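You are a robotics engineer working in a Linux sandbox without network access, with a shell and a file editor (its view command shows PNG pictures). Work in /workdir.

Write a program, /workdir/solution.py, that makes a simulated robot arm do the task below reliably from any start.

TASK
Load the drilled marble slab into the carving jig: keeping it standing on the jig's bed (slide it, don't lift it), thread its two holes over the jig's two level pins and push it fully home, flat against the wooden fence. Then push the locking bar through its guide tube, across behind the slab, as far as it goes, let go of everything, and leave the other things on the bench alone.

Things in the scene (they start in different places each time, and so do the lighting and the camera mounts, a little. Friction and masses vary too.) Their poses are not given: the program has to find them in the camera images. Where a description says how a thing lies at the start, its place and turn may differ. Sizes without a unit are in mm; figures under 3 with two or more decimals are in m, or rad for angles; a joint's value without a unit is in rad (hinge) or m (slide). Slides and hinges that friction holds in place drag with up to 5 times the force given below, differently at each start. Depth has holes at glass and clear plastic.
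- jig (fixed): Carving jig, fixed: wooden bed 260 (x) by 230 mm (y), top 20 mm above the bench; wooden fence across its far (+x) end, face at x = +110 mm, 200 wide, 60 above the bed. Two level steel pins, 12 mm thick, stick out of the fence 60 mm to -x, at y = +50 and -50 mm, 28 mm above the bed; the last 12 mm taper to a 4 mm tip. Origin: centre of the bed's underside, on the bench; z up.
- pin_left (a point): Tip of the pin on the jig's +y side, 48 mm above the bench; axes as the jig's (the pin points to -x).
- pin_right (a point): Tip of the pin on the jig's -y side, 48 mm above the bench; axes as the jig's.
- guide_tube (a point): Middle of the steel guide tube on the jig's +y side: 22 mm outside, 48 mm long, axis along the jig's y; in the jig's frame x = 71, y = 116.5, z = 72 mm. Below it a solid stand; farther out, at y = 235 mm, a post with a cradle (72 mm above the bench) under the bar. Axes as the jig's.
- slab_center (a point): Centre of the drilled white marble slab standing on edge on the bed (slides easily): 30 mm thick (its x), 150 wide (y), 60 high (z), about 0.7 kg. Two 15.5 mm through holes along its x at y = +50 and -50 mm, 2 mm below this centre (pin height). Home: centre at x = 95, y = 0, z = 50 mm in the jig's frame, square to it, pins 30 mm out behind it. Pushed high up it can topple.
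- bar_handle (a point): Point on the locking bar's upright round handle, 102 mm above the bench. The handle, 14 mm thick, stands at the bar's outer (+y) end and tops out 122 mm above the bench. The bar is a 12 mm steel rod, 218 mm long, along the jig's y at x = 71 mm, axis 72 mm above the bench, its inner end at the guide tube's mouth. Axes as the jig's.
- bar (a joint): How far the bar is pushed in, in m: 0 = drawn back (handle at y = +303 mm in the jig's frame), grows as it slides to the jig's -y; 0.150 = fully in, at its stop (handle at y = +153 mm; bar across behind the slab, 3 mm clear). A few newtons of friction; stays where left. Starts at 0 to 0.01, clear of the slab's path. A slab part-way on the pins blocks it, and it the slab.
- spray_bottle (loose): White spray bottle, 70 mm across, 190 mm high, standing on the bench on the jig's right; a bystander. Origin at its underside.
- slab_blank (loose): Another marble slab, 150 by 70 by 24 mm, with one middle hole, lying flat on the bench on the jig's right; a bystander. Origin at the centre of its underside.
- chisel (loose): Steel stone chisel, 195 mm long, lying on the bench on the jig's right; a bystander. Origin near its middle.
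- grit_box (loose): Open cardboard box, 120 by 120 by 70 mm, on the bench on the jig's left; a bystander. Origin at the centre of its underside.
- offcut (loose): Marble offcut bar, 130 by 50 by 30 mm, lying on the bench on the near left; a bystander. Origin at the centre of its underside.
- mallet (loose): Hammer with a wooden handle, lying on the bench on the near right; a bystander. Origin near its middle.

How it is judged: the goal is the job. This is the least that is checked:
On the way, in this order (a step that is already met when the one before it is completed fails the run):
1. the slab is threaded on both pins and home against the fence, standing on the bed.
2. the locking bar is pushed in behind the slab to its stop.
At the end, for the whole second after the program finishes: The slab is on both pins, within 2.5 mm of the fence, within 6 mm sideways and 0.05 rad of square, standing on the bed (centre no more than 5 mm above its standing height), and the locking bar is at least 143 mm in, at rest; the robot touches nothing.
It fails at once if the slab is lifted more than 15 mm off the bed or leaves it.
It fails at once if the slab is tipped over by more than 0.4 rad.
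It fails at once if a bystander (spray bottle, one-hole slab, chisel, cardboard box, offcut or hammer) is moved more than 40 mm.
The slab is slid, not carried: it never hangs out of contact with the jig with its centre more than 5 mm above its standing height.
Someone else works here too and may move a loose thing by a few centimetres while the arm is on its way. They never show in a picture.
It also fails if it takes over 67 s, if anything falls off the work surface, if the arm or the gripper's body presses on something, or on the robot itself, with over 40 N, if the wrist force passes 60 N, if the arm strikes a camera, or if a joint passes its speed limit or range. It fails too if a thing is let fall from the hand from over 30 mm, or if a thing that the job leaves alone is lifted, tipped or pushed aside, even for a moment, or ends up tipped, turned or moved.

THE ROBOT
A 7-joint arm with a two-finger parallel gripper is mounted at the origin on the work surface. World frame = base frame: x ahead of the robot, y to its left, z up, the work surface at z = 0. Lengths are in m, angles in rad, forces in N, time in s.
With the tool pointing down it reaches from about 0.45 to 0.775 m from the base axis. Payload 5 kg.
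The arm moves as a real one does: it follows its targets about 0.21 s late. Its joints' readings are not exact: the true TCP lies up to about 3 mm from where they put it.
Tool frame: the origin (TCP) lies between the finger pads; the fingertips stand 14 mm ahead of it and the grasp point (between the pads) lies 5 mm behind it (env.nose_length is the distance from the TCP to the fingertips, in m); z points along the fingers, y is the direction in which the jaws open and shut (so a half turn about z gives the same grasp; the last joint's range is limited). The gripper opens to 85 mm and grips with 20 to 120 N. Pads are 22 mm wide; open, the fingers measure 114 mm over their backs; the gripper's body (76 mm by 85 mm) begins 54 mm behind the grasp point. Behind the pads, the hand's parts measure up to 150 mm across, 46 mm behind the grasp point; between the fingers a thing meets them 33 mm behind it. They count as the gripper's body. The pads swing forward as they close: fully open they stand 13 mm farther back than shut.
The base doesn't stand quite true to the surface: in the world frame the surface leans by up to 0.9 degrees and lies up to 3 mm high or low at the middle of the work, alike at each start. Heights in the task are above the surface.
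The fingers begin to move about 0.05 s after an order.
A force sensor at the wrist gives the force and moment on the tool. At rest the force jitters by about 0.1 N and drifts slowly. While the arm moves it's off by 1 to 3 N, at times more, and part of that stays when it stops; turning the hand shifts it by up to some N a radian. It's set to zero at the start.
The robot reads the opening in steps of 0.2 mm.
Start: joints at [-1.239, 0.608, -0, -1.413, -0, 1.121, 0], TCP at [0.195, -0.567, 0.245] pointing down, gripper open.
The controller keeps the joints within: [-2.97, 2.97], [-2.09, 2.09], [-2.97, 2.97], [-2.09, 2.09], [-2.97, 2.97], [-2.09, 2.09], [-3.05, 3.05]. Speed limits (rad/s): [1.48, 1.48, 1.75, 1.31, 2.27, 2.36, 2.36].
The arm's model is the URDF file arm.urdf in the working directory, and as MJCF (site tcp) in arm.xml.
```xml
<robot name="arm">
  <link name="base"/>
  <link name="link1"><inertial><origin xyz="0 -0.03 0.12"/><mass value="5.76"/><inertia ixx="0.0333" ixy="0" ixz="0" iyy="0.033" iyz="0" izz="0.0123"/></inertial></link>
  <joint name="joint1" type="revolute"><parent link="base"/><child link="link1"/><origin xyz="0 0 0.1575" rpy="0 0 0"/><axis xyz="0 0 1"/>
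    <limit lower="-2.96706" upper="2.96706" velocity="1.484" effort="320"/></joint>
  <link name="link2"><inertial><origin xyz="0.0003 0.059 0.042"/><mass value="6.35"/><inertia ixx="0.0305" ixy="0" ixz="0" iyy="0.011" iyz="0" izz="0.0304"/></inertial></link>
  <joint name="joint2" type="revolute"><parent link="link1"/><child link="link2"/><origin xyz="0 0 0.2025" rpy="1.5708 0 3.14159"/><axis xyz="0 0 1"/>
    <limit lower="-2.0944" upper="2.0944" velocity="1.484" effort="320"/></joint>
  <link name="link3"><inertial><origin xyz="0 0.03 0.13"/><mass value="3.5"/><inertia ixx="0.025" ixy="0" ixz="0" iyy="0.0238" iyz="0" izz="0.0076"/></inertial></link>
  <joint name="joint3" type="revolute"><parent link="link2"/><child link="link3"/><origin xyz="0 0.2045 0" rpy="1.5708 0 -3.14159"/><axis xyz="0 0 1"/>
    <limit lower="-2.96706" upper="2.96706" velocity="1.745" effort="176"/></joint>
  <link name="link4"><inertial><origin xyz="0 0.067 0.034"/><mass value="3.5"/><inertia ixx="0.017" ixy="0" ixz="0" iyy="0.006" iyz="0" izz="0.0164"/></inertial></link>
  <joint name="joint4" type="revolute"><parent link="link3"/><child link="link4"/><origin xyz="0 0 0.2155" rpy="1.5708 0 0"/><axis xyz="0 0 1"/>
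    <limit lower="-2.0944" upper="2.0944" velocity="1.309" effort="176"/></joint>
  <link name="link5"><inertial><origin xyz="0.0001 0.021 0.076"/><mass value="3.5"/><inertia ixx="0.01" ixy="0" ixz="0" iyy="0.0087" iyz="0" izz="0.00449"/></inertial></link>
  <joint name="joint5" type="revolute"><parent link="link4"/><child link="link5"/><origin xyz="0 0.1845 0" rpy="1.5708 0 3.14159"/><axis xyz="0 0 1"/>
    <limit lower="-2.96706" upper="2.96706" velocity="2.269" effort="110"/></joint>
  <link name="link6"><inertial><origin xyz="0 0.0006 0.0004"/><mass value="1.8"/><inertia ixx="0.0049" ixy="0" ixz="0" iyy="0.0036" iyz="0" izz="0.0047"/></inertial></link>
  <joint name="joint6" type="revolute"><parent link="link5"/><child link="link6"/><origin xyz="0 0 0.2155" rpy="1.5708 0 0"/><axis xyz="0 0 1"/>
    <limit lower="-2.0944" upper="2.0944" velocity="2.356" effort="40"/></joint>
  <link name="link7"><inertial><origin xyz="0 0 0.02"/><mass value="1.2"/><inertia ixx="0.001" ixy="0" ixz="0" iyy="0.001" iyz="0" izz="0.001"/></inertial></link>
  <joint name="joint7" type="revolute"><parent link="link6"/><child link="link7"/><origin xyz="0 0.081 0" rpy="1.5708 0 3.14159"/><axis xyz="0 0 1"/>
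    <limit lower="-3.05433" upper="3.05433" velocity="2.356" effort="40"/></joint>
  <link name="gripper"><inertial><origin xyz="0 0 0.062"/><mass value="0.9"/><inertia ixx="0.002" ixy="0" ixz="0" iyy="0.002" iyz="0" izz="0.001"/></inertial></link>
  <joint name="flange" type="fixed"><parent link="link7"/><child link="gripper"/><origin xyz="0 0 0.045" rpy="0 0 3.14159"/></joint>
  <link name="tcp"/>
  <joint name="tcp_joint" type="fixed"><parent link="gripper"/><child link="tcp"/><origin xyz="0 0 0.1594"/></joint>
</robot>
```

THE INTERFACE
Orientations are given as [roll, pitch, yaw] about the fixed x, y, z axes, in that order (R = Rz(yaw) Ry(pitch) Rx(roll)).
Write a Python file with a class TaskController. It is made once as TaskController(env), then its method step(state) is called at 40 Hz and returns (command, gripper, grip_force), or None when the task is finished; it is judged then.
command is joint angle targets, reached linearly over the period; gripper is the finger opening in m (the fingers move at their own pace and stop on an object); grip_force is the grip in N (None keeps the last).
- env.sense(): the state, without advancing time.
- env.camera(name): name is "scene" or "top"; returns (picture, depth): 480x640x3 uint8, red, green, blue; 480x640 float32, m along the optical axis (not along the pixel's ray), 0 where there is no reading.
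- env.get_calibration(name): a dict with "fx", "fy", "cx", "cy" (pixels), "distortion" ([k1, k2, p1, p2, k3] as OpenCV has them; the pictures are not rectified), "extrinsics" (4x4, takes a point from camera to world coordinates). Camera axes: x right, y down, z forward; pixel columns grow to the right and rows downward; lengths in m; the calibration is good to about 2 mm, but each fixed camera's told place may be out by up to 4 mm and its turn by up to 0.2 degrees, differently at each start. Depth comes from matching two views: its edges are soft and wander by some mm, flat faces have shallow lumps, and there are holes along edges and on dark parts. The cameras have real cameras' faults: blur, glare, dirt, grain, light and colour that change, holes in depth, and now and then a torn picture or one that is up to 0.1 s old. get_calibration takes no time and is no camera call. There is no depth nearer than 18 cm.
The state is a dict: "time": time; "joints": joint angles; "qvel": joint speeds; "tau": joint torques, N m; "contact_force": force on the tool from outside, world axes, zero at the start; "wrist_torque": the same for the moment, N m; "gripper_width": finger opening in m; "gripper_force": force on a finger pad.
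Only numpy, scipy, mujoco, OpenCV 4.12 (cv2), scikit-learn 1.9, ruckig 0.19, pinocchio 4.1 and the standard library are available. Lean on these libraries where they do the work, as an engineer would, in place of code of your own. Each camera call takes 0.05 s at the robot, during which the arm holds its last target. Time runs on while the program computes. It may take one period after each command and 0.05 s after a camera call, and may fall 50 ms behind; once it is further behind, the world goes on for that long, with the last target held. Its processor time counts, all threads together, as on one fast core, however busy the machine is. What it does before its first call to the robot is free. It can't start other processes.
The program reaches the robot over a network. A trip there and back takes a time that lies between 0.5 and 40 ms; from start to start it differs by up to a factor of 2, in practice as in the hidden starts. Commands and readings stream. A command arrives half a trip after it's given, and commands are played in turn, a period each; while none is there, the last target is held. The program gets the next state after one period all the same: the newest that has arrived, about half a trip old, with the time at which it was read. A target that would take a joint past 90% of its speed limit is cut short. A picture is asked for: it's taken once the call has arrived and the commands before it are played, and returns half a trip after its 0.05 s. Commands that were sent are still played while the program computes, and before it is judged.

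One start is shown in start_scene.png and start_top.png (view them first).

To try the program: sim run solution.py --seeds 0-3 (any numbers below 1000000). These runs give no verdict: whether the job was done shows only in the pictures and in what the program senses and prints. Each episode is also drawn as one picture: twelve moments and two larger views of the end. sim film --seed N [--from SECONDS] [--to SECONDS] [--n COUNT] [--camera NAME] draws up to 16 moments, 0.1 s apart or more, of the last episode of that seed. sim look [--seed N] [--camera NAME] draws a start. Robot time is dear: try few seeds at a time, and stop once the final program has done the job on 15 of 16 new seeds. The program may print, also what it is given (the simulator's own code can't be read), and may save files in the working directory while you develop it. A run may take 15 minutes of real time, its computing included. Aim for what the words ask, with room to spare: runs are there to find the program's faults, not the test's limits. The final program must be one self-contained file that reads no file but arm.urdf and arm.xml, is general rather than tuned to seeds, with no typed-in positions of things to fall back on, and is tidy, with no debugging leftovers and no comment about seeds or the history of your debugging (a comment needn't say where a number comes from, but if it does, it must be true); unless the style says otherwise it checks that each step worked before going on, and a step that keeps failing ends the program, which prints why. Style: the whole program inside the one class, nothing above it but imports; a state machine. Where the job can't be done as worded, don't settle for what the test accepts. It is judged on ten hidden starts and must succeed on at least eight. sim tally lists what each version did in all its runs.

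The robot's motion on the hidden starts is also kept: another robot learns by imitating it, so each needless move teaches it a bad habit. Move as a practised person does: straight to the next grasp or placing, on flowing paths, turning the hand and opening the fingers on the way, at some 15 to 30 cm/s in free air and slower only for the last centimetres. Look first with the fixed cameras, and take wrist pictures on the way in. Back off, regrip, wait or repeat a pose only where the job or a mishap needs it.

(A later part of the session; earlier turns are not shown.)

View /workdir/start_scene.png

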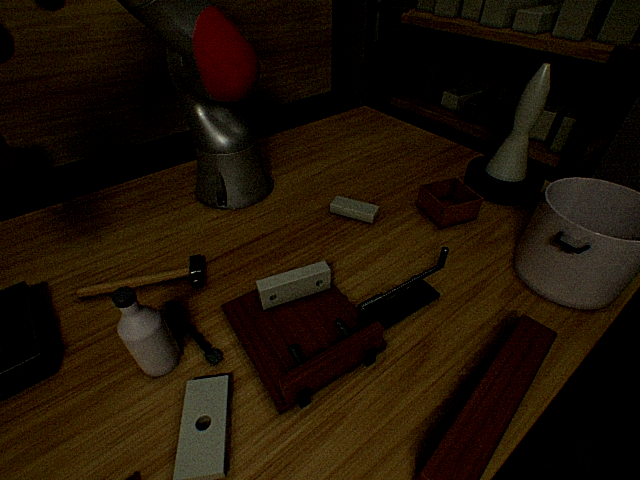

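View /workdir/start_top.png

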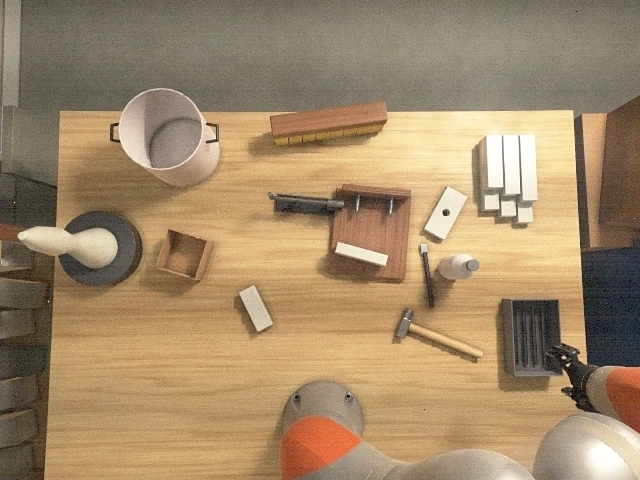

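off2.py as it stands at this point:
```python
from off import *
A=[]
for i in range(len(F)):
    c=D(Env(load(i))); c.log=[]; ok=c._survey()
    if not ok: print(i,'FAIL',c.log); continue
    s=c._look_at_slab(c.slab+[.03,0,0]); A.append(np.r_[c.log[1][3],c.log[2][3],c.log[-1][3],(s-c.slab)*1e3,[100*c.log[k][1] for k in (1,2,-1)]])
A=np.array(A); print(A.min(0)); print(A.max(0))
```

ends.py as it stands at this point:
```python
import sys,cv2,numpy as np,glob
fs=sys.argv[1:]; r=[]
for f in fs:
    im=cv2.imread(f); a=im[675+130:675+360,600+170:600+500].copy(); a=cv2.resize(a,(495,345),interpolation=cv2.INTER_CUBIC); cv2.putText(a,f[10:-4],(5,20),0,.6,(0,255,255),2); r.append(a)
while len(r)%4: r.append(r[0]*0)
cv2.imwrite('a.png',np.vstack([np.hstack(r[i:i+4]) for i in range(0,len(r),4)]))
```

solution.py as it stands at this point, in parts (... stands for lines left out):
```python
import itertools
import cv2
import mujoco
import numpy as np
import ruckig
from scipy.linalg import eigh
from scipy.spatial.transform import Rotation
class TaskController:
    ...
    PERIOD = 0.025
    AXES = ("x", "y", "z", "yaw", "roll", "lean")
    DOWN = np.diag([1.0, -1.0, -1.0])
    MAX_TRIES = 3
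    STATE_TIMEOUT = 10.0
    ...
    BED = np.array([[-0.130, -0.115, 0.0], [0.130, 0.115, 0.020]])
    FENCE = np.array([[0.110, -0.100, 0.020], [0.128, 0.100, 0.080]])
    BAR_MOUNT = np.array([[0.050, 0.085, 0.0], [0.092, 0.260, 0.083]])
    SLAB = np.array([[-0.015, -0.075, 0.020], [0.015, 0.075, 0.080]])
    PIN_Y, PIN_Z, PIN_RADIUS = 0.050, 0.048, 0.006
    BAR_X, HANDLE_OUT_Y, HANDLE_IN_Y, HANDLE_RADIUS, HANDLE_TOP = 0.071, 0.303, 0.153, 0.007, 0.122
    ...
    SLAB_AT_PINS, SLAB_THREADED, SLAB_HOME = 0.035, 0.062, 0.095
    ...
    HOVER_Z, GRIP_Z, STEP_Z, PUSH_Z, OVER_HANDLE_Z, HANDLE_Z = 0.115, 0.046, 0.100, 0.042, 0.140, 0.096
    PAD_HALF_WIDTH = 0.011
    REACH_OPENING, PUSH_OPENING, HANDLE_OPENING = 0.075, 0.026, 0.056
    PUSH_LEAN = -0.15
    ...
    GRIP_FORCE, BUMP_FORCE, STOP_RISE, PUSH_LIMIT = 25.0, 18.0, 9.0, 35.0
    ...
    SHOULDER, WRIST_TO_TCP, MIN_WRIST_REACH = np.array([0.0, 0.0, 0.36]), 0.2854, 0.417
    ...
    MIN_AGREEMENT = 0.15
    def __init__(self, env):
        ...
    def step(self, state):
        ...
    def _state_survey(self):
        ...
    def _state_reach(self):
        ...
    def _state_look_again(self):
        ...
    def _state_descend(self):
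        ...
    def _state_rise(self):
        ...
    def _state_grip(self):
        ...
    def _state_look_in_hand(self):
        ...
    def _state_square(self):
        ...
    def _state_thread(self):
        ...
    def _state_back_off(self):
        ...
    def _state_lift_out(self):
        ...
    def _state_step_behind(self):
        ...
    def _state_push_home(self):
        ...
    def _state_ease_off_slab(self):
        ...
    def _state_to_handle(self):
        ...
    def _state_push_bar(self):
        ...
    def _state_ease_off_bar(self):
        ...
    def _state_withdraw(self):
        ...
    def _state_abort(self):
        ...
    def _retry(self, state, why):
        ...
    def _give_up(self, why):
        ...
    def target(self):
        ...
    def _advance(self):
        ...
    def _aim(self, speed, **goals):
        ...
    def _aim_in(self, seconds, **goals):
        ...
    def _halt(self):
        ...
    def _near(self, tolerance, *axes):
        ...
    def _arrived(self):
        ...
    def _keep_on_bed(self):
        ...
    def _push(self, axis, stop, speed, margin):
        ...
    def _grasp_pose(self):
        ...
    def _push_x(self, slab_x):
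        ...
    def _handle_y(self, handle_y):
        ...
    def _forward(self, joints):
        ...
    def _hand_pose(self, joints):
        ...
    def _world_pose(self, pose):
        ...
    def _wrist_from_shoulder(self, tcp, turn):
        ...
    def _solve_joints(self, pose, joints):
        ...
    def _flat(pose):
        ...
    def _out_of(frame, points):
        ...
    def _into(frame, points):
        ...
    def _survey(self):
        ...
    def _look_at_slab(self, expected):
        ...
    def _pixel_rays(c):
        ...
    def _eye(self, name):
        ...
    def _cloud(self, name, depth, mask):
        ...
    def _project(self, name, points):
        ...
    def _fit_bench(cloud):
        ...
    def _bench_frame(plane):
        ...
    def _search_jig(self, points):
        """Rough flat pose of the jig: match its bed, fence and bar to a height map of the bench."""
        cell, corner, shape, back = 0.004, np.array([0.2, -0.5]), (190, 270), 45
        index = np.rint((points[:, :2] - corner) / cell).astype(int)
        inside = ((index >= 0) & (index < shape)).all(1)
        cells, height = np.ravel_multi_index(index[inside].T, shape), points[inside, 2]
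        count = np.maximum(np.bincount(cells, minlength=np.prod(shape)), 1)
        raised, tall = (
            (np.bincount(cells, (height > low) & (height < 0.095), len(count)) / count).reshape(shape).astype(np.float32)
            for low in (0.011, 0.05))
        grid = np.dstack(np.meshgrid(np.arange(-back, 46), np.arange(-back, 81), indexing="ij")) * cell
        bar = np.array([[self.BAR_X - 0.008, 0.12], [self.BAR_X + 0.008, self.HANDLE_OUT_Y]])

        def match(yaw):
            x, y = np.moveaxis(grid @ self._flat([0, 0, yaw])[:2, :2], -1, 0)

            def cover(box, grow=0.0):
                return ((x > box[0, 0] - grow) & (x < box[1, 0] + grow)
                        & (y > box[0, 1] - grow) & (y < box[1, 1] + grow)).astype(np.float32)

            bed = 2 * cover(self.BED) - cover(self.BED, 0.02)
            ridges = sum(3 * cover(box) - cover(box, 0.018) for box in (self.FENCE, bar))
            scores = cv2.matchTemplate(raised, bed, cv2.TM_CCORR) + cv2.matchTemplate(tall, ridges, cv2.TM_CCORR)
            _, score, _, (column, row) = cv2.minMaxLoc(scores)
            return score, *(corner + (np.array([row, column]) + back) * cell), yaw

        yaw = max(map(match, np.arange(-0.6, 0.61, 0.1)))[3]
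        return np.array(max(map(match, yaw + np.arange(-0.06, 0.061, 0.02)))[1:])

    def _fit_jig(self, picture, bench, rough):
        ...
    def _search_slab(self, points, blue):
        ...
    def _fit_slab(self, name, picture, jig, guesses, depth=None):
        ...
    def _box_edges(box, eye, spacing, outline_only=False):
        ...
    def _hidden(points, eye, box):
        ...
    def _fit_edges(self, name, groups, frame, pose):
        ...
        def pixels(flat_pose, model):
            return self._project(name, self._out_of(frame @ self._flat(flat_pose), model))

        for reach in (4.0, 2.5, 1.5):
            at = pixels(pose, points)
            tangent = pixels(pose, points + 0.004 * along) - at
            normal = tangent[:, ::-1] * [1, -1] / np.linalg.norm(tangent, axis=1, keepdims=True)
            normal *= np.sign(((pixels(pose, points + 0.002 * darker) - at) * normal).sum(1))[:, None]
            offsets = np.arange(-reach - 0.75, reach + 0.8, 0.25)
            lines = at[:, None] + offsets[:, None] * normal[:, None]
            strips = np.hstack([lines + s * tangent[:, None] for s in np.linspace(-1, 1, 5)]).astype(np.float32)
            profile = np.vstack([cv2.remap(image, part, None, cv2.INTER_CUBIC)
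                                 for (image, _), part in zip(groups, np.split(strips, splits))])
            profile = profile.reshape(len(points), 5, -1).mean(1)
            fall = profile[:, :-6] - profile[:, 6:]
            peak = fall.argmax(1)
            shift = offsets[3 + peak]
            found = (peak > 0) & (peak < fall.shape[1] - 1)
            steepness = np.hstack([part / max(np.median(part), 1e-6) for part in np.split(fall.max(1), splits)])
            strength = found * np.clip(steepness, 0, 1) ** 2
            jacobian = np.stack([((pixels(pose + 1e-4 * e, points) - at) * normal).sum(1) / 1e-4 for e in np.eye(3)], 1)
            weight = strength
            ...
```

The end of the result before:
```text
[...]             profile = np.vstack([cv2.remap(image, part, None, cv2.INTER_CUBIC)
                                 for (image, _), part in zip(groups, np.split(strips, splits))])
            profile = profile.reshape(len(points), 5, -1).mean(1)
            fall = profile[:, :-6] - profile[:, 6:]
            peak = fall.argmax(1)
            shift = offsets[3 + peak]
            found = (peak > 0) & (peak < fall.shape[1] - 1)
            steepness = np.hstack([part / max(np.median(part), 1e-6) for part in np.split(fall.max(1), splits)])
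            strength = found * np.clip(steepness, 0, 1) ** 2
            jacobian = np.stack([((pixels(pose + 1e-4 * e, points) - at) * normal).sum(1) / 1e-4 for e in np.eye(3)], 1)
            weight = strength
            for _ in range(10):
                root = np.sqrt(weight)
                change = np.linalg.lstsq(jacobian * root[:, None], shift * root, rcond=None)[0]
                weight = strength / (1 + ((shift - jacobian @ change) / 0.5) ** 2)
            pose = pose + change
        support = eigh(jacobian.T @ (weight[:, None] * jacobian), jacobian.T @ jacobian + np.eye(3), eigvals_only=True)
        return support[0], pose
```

```bash
cd /workdir; cat > e8.py <<'E'
exec(open('ed.py').read())
rep("""        self.next_state = "reach" if moved else "descend\"""","""        if moved:
            return self._retry("reach", "the slab has moved")
        self.next_state = "descend\"""")
rep("""        raised, tall = (
            (np.bincount(cells, (height > low) & (height < 0.095), len(count)) / count).reshape(shape).astype(np.float32)
            for low in (0.011, 0.05))
""","""        shares = [np.bincount(cells, (height > low) & (height < 0.095), len(count)) / count for low in (0.011, 0.05)]
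        raised, tall = np.float32(shares).reshape(2, *shape)
""")
rep("""            jacobian = np.stack([((pixels(pose + 1e-4 * e, points) - at) * normal).sum(1) / 1e-4 for e in np.eye(3)], 1)
""","""            nudged = np.array([pixels(pose + nudge, points) for nudge in 1e-4 * np.eye(3)])
            jacobian = ((nudged - at) * normal).sum(2).T / 1e-4
""")
open('solution.py','w').write(s)
E
python3 e8.py; python3 off2.py; sim run solution.py --seeds 200-207
```

```text
[ -2.3  -2.8 -22.1  -4.   -6.5 -42.4  -5.1  -3.8 -59.7  -0.2  -0.5 -15.7  30.   30.   32. ]
[ 3.   4.  61.1  3.   0.1 25.1  2.2  0.5 68.1  0.3  0.1  9.  75.  53.  62. ]
seed 200: ran (18.8 s, 0.45 s of it while the program computed)
  peaks (forces smoothed over 0.04 s; joint_speed as a share of its limit): {'wrist_N': 23.86, 'joint_speed': 0.71}
  printed:
    Done: the slab is home and the bar is at its stop.
seed 201: ran (18.51 s, 0.37 s of it while the program computed)
  peaks (forces smoothed over 0.04 s; joint_speed as a share of its limit): {'wrist_N': 21.54, 'joint_speed': 0.79}
  printed:
    Done: the slab is home and the bar is at its stop.
seed 202: ran (18.77 s, 0.39 s of it while the program computed)
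  peaks (forces smoothed over 0.04 s; joint_speed as a share of its limit): {'wrist_N': 26.1, 'joint_speed': 0.78}
  printed:
    Done: the slab is home and the bar is at its stop.
seed 203: ran (19.34 s, 0.3 s of it while the program computed)
  peaks (forces smoothed over 0.04 s; joint_speed as a share of its limit): {'wrist_N': 21.81, 'joint_speed': 0.73}
  printed:
    Done: the slab is home and the bar is at its stop.
seed 204: ran (18.85 s, 0.23 s of it while the program computed)
  peaks (forces smoothed over 0.04 s; joint_speed as a share of its limit): {'wrist_N': 27.77, 'joint_speed': 0.72}
  printed:
    Done: the slab is home and the bar is at its stop.
seed 205: ran (18.68 s, 0.17 s of it while the program computed)
  peaks (forces smoothed over 0.04 s; joint_speed as a share of its limit): {'wrist_N': 20.04, 'joint_speed': 0.71}
  printed:
    Done: the slab is home and the bar is at its stop.
seed 206: ran (18.44 s, 0.22 s of it while the program computed)
  peaks (forces smoothed over 0.04 s; joint_speed as a share of its limit): {'wrist_N': 22.74, 'joint_speed': 0.76}
  printed:
    Done: the slab is home and the bar is at its stop.
seed 207: ran (18.74 s, 0.29 s of it while the program computed)
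  peaks (forces smoothed over 0.04 s; joint_speed as a share of its limit): {'wrist_N': 22.03, 'joint_speed': 0.74}
  printed:
    Done: the slab is home and the bar is at its stop.
seed 200 drawn, picture: /workdir/pics/film_43_200.png
seed 201 drawn, picture: /workdir/pics/film_43_201.png
seed 202 drawn, picture: /workdir/pics/film_43_202.png
seed 203 drawn, picture: /workdir/pics/film_43_203.png
seed 204 drawn, picture: /workdir/pics/film_43_204.png
seed 205 drawn, picture: /workdir/pics/film_43_205.png
seed 206 drawn, picture: /workdir/pics/film_43_206.png
seed 207 drawn, picture: /workdir/pics/film_43_207.png
8 run
```

```bash
cd /workdir; sim run solution.py --seeds 208-215 | grep -v drawn; python3 ends.py pics/film_*_2[01]?.png
cat > tops.py <<'E'
import cv2,glob,numpy as np
r=[]
for f in sorted(glob.glob('pics/film_*_2[01]?.png')):
    im=cv2.imread(f); a=im[:225,:300].astype(int); b=im[450:675,900:1200].astype(int)
    r.append(cv2.resize(np.dstack([a[...,1],b[...,1],a[...,1]]).astype(np.uint8),(480,360),interpolation=cv2.INTER_CUBIC))
cv2.imwrite('b.png',np.vstack([np.hstack(r[i:i+4]) for i in range(0,16,4)]))
E
python3 tops.py
```

View /workdir/a.png

View /workdir/b.png

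```text
seed 208: ran (18.96 s, 0.24 s of it while the program computed)
  peaks (forces smoothed over 0.04 s; joint_speed as a share of its limit): {'wrist_N': 26.96, 'joint_speed': 0.73}
  printed:
    Done: the slab is home and the bar is at its stop.
seed 209: ran (19.15 s, 0.21 s of it while the program computed)
  peaks (forces smoothed over 0.04 s; joint_speed as a share of its limit): {'wrist_N': 20.29, 'joint_speed': 0.71}
  printed:
    Done: the slab is home and the bar is at its stop.
seed 210: ran (18.46 s, 0.23 s of it while the program computed)
  peaks (forces smoothed over 0.04 s; joint_speed as a share of its limit): {'wrist_N': 22.07, 'joint_speed': 0.8}
  printed:
    Done: the slab is home and the bar is at its stop.
seed 211: ran (18.88 s, 0.25 s of it while the program computed)
  peaks (forces smoothed over 0.04 s; joint_speed as a share of its limit): {'wrist_N': 23.16, 'joint_speed': 0.76}
  printed:
    Done: the slab is home and the bar is at its stop.
seed 212: ran (18.63 s, 0.3 s of it while the program computed)
  peaks (forces smoothed over 0.04 s; joint_speed as a share of its limit): {'wrist_N': 20.05, 'joint_speed': 0.77}
  printed:
    Done: the slab is home and the bar is at its stop.
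seed 213: ran (19.06 s, 0.38 s of it while the program computed)
  peaks (forces smoothed over 0.04 s; joint_speed as a share of its limit): {'wrist_N': 24.57, 'joint_speed': 0.73}
  printed:
    Done: the slab is home and the bar is at its stop.
seed 214: ran (18.59 s, 0.34 s of it while the program computed)
  peaks (forces smoothed over 0.04 s; joint_speed as a share of its limit): {'wrist_N': 24.83, 'joint_speed': 0.75}
  printed:
    Done: the slab is home and the bar is at its stop.
seed 215: ran (18.86 s, 0.26 s of it while the program computed)
  peaks (forces smoothed over 0.04 s; joint_speed as a share of its limit): {'wrist_N': 19.76, 'joint_speed': 0.78}
  printed:
    Done: the slab is home and the bar is at its stop.
8 run
```

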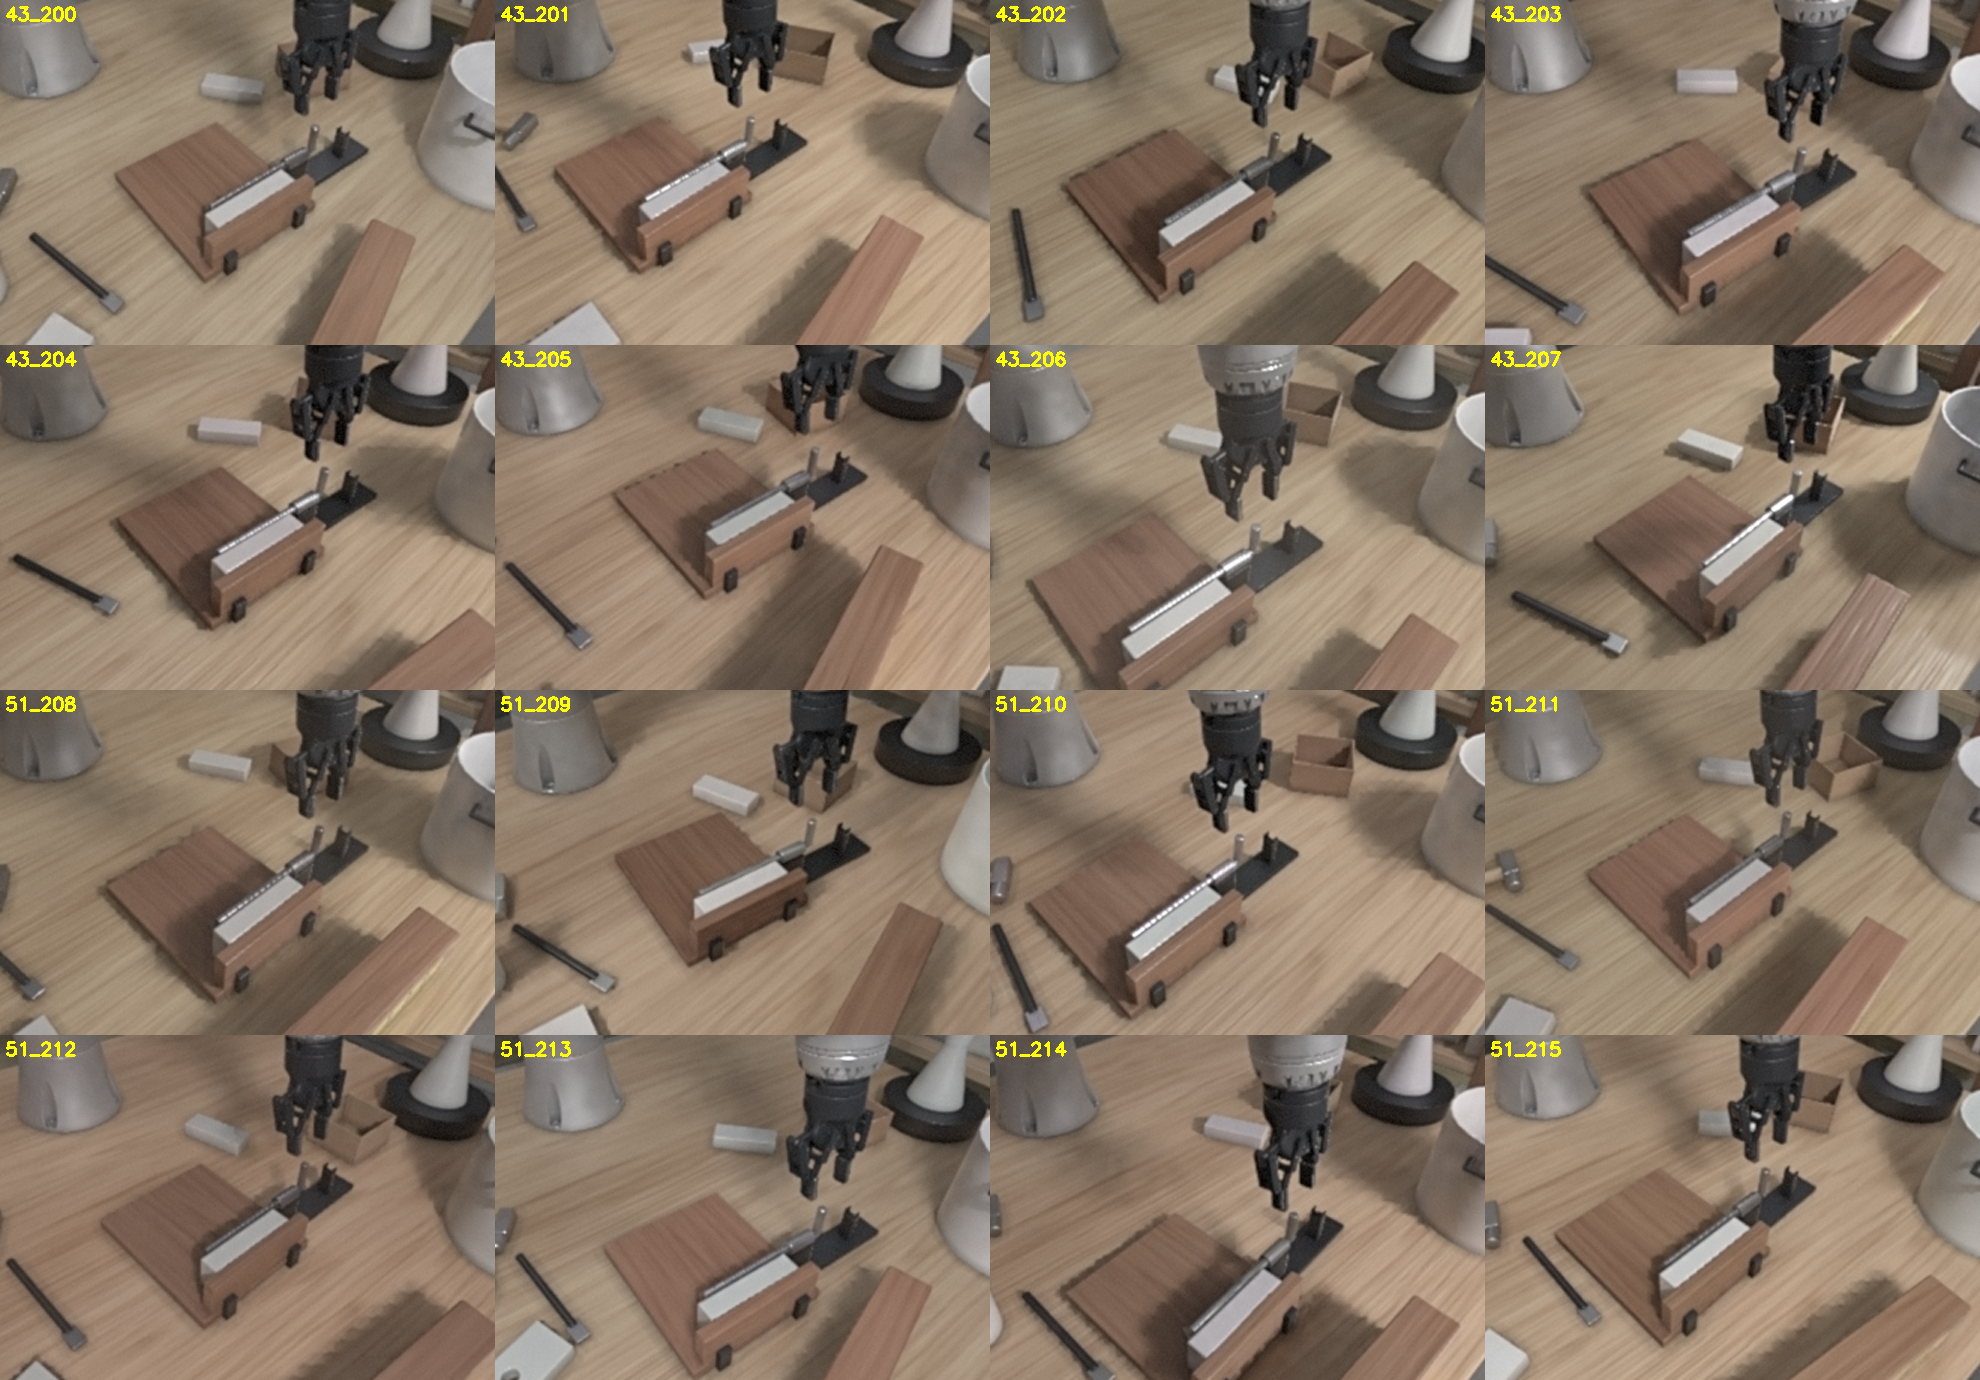

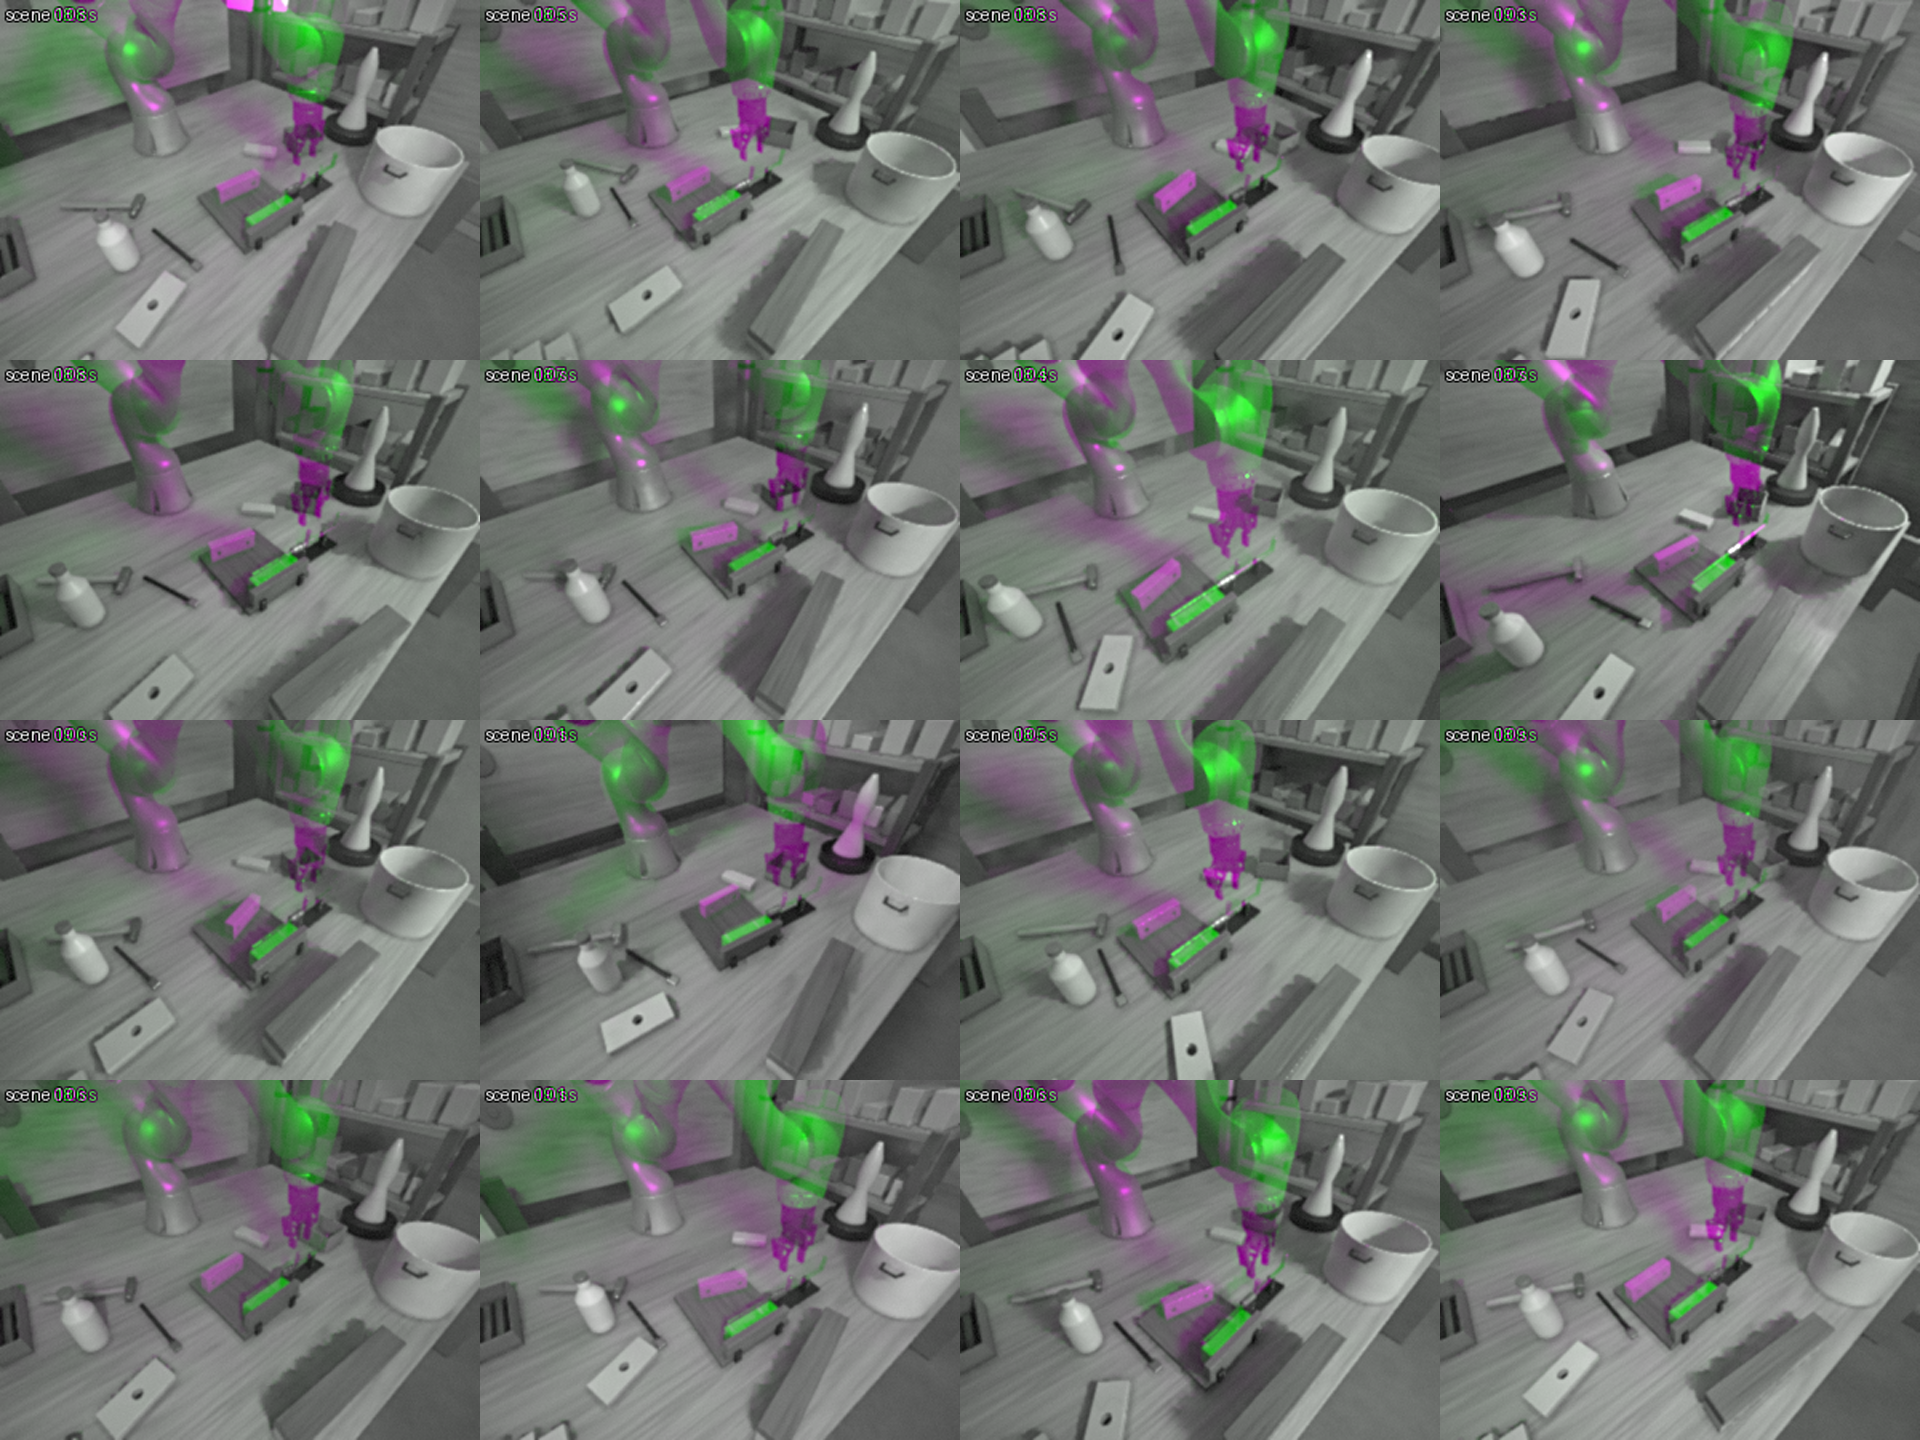

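```bash
cd /workdir; sim tally; grep -n -i "seed\|debug\|pickle\|print(\|open(" solution.py; mkdir -p dev; mv e[0-9].py ed.py dev*.py grab.py kin.py off*.py p[12].py prof.py show.py u.py v*.py ends.py tops.py a.png b.png data logs dev/; ls
```

```text
version 1, grab.py: 8 runs, on seeds 0-7; peak wrist force 0 N, highest fall 0 mm, largest shift of a thing to be left alone 0 mm
version 2, dev.py: 1 runs, on seeds 0; peak wrist force 42 N, highest fall 0 mm, largest shift of a thing to be left alone 0 mm
version 3, dev.py: 4 runs, on seeds 0-3; peak wrist force 28 N, highest fall 0 mm, largest shift of a thing to be left alone 0 mm
version 4, grab.py: 20 runs, on seeds 100-119; peak wrist force 0 N, highest fall 0 mm, largest shift of a thing to be left alone 0 mm
version 5, dev2.py: 1 runs, on seeds 4; peak wrist force 23 N, highest fall 0 mm, largest shift of a thing to be left alone 0 mm
version 6, dev2.py: 1 runs, on seeds 4; peak wrist force 21 N, highest fall 0 mm, largest shift of a thing to be left alone 0 mm
version 7, solution.py as it stands: 16 runs, on seeds 200-215; peak wrist force 28 N, highest fall 0 mm, largest shift of a thing to be left alone 0 mm
309:                print("Done: the slab is home and the bar is at its stop.")
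323:        print(f"Trying again: {why}.")
327:        print(f"Stopped in state {self.state}: {why}.")
arm.urdf
arm.xml
dev
pics
solution.py
start_scene.png
start_top.png
```

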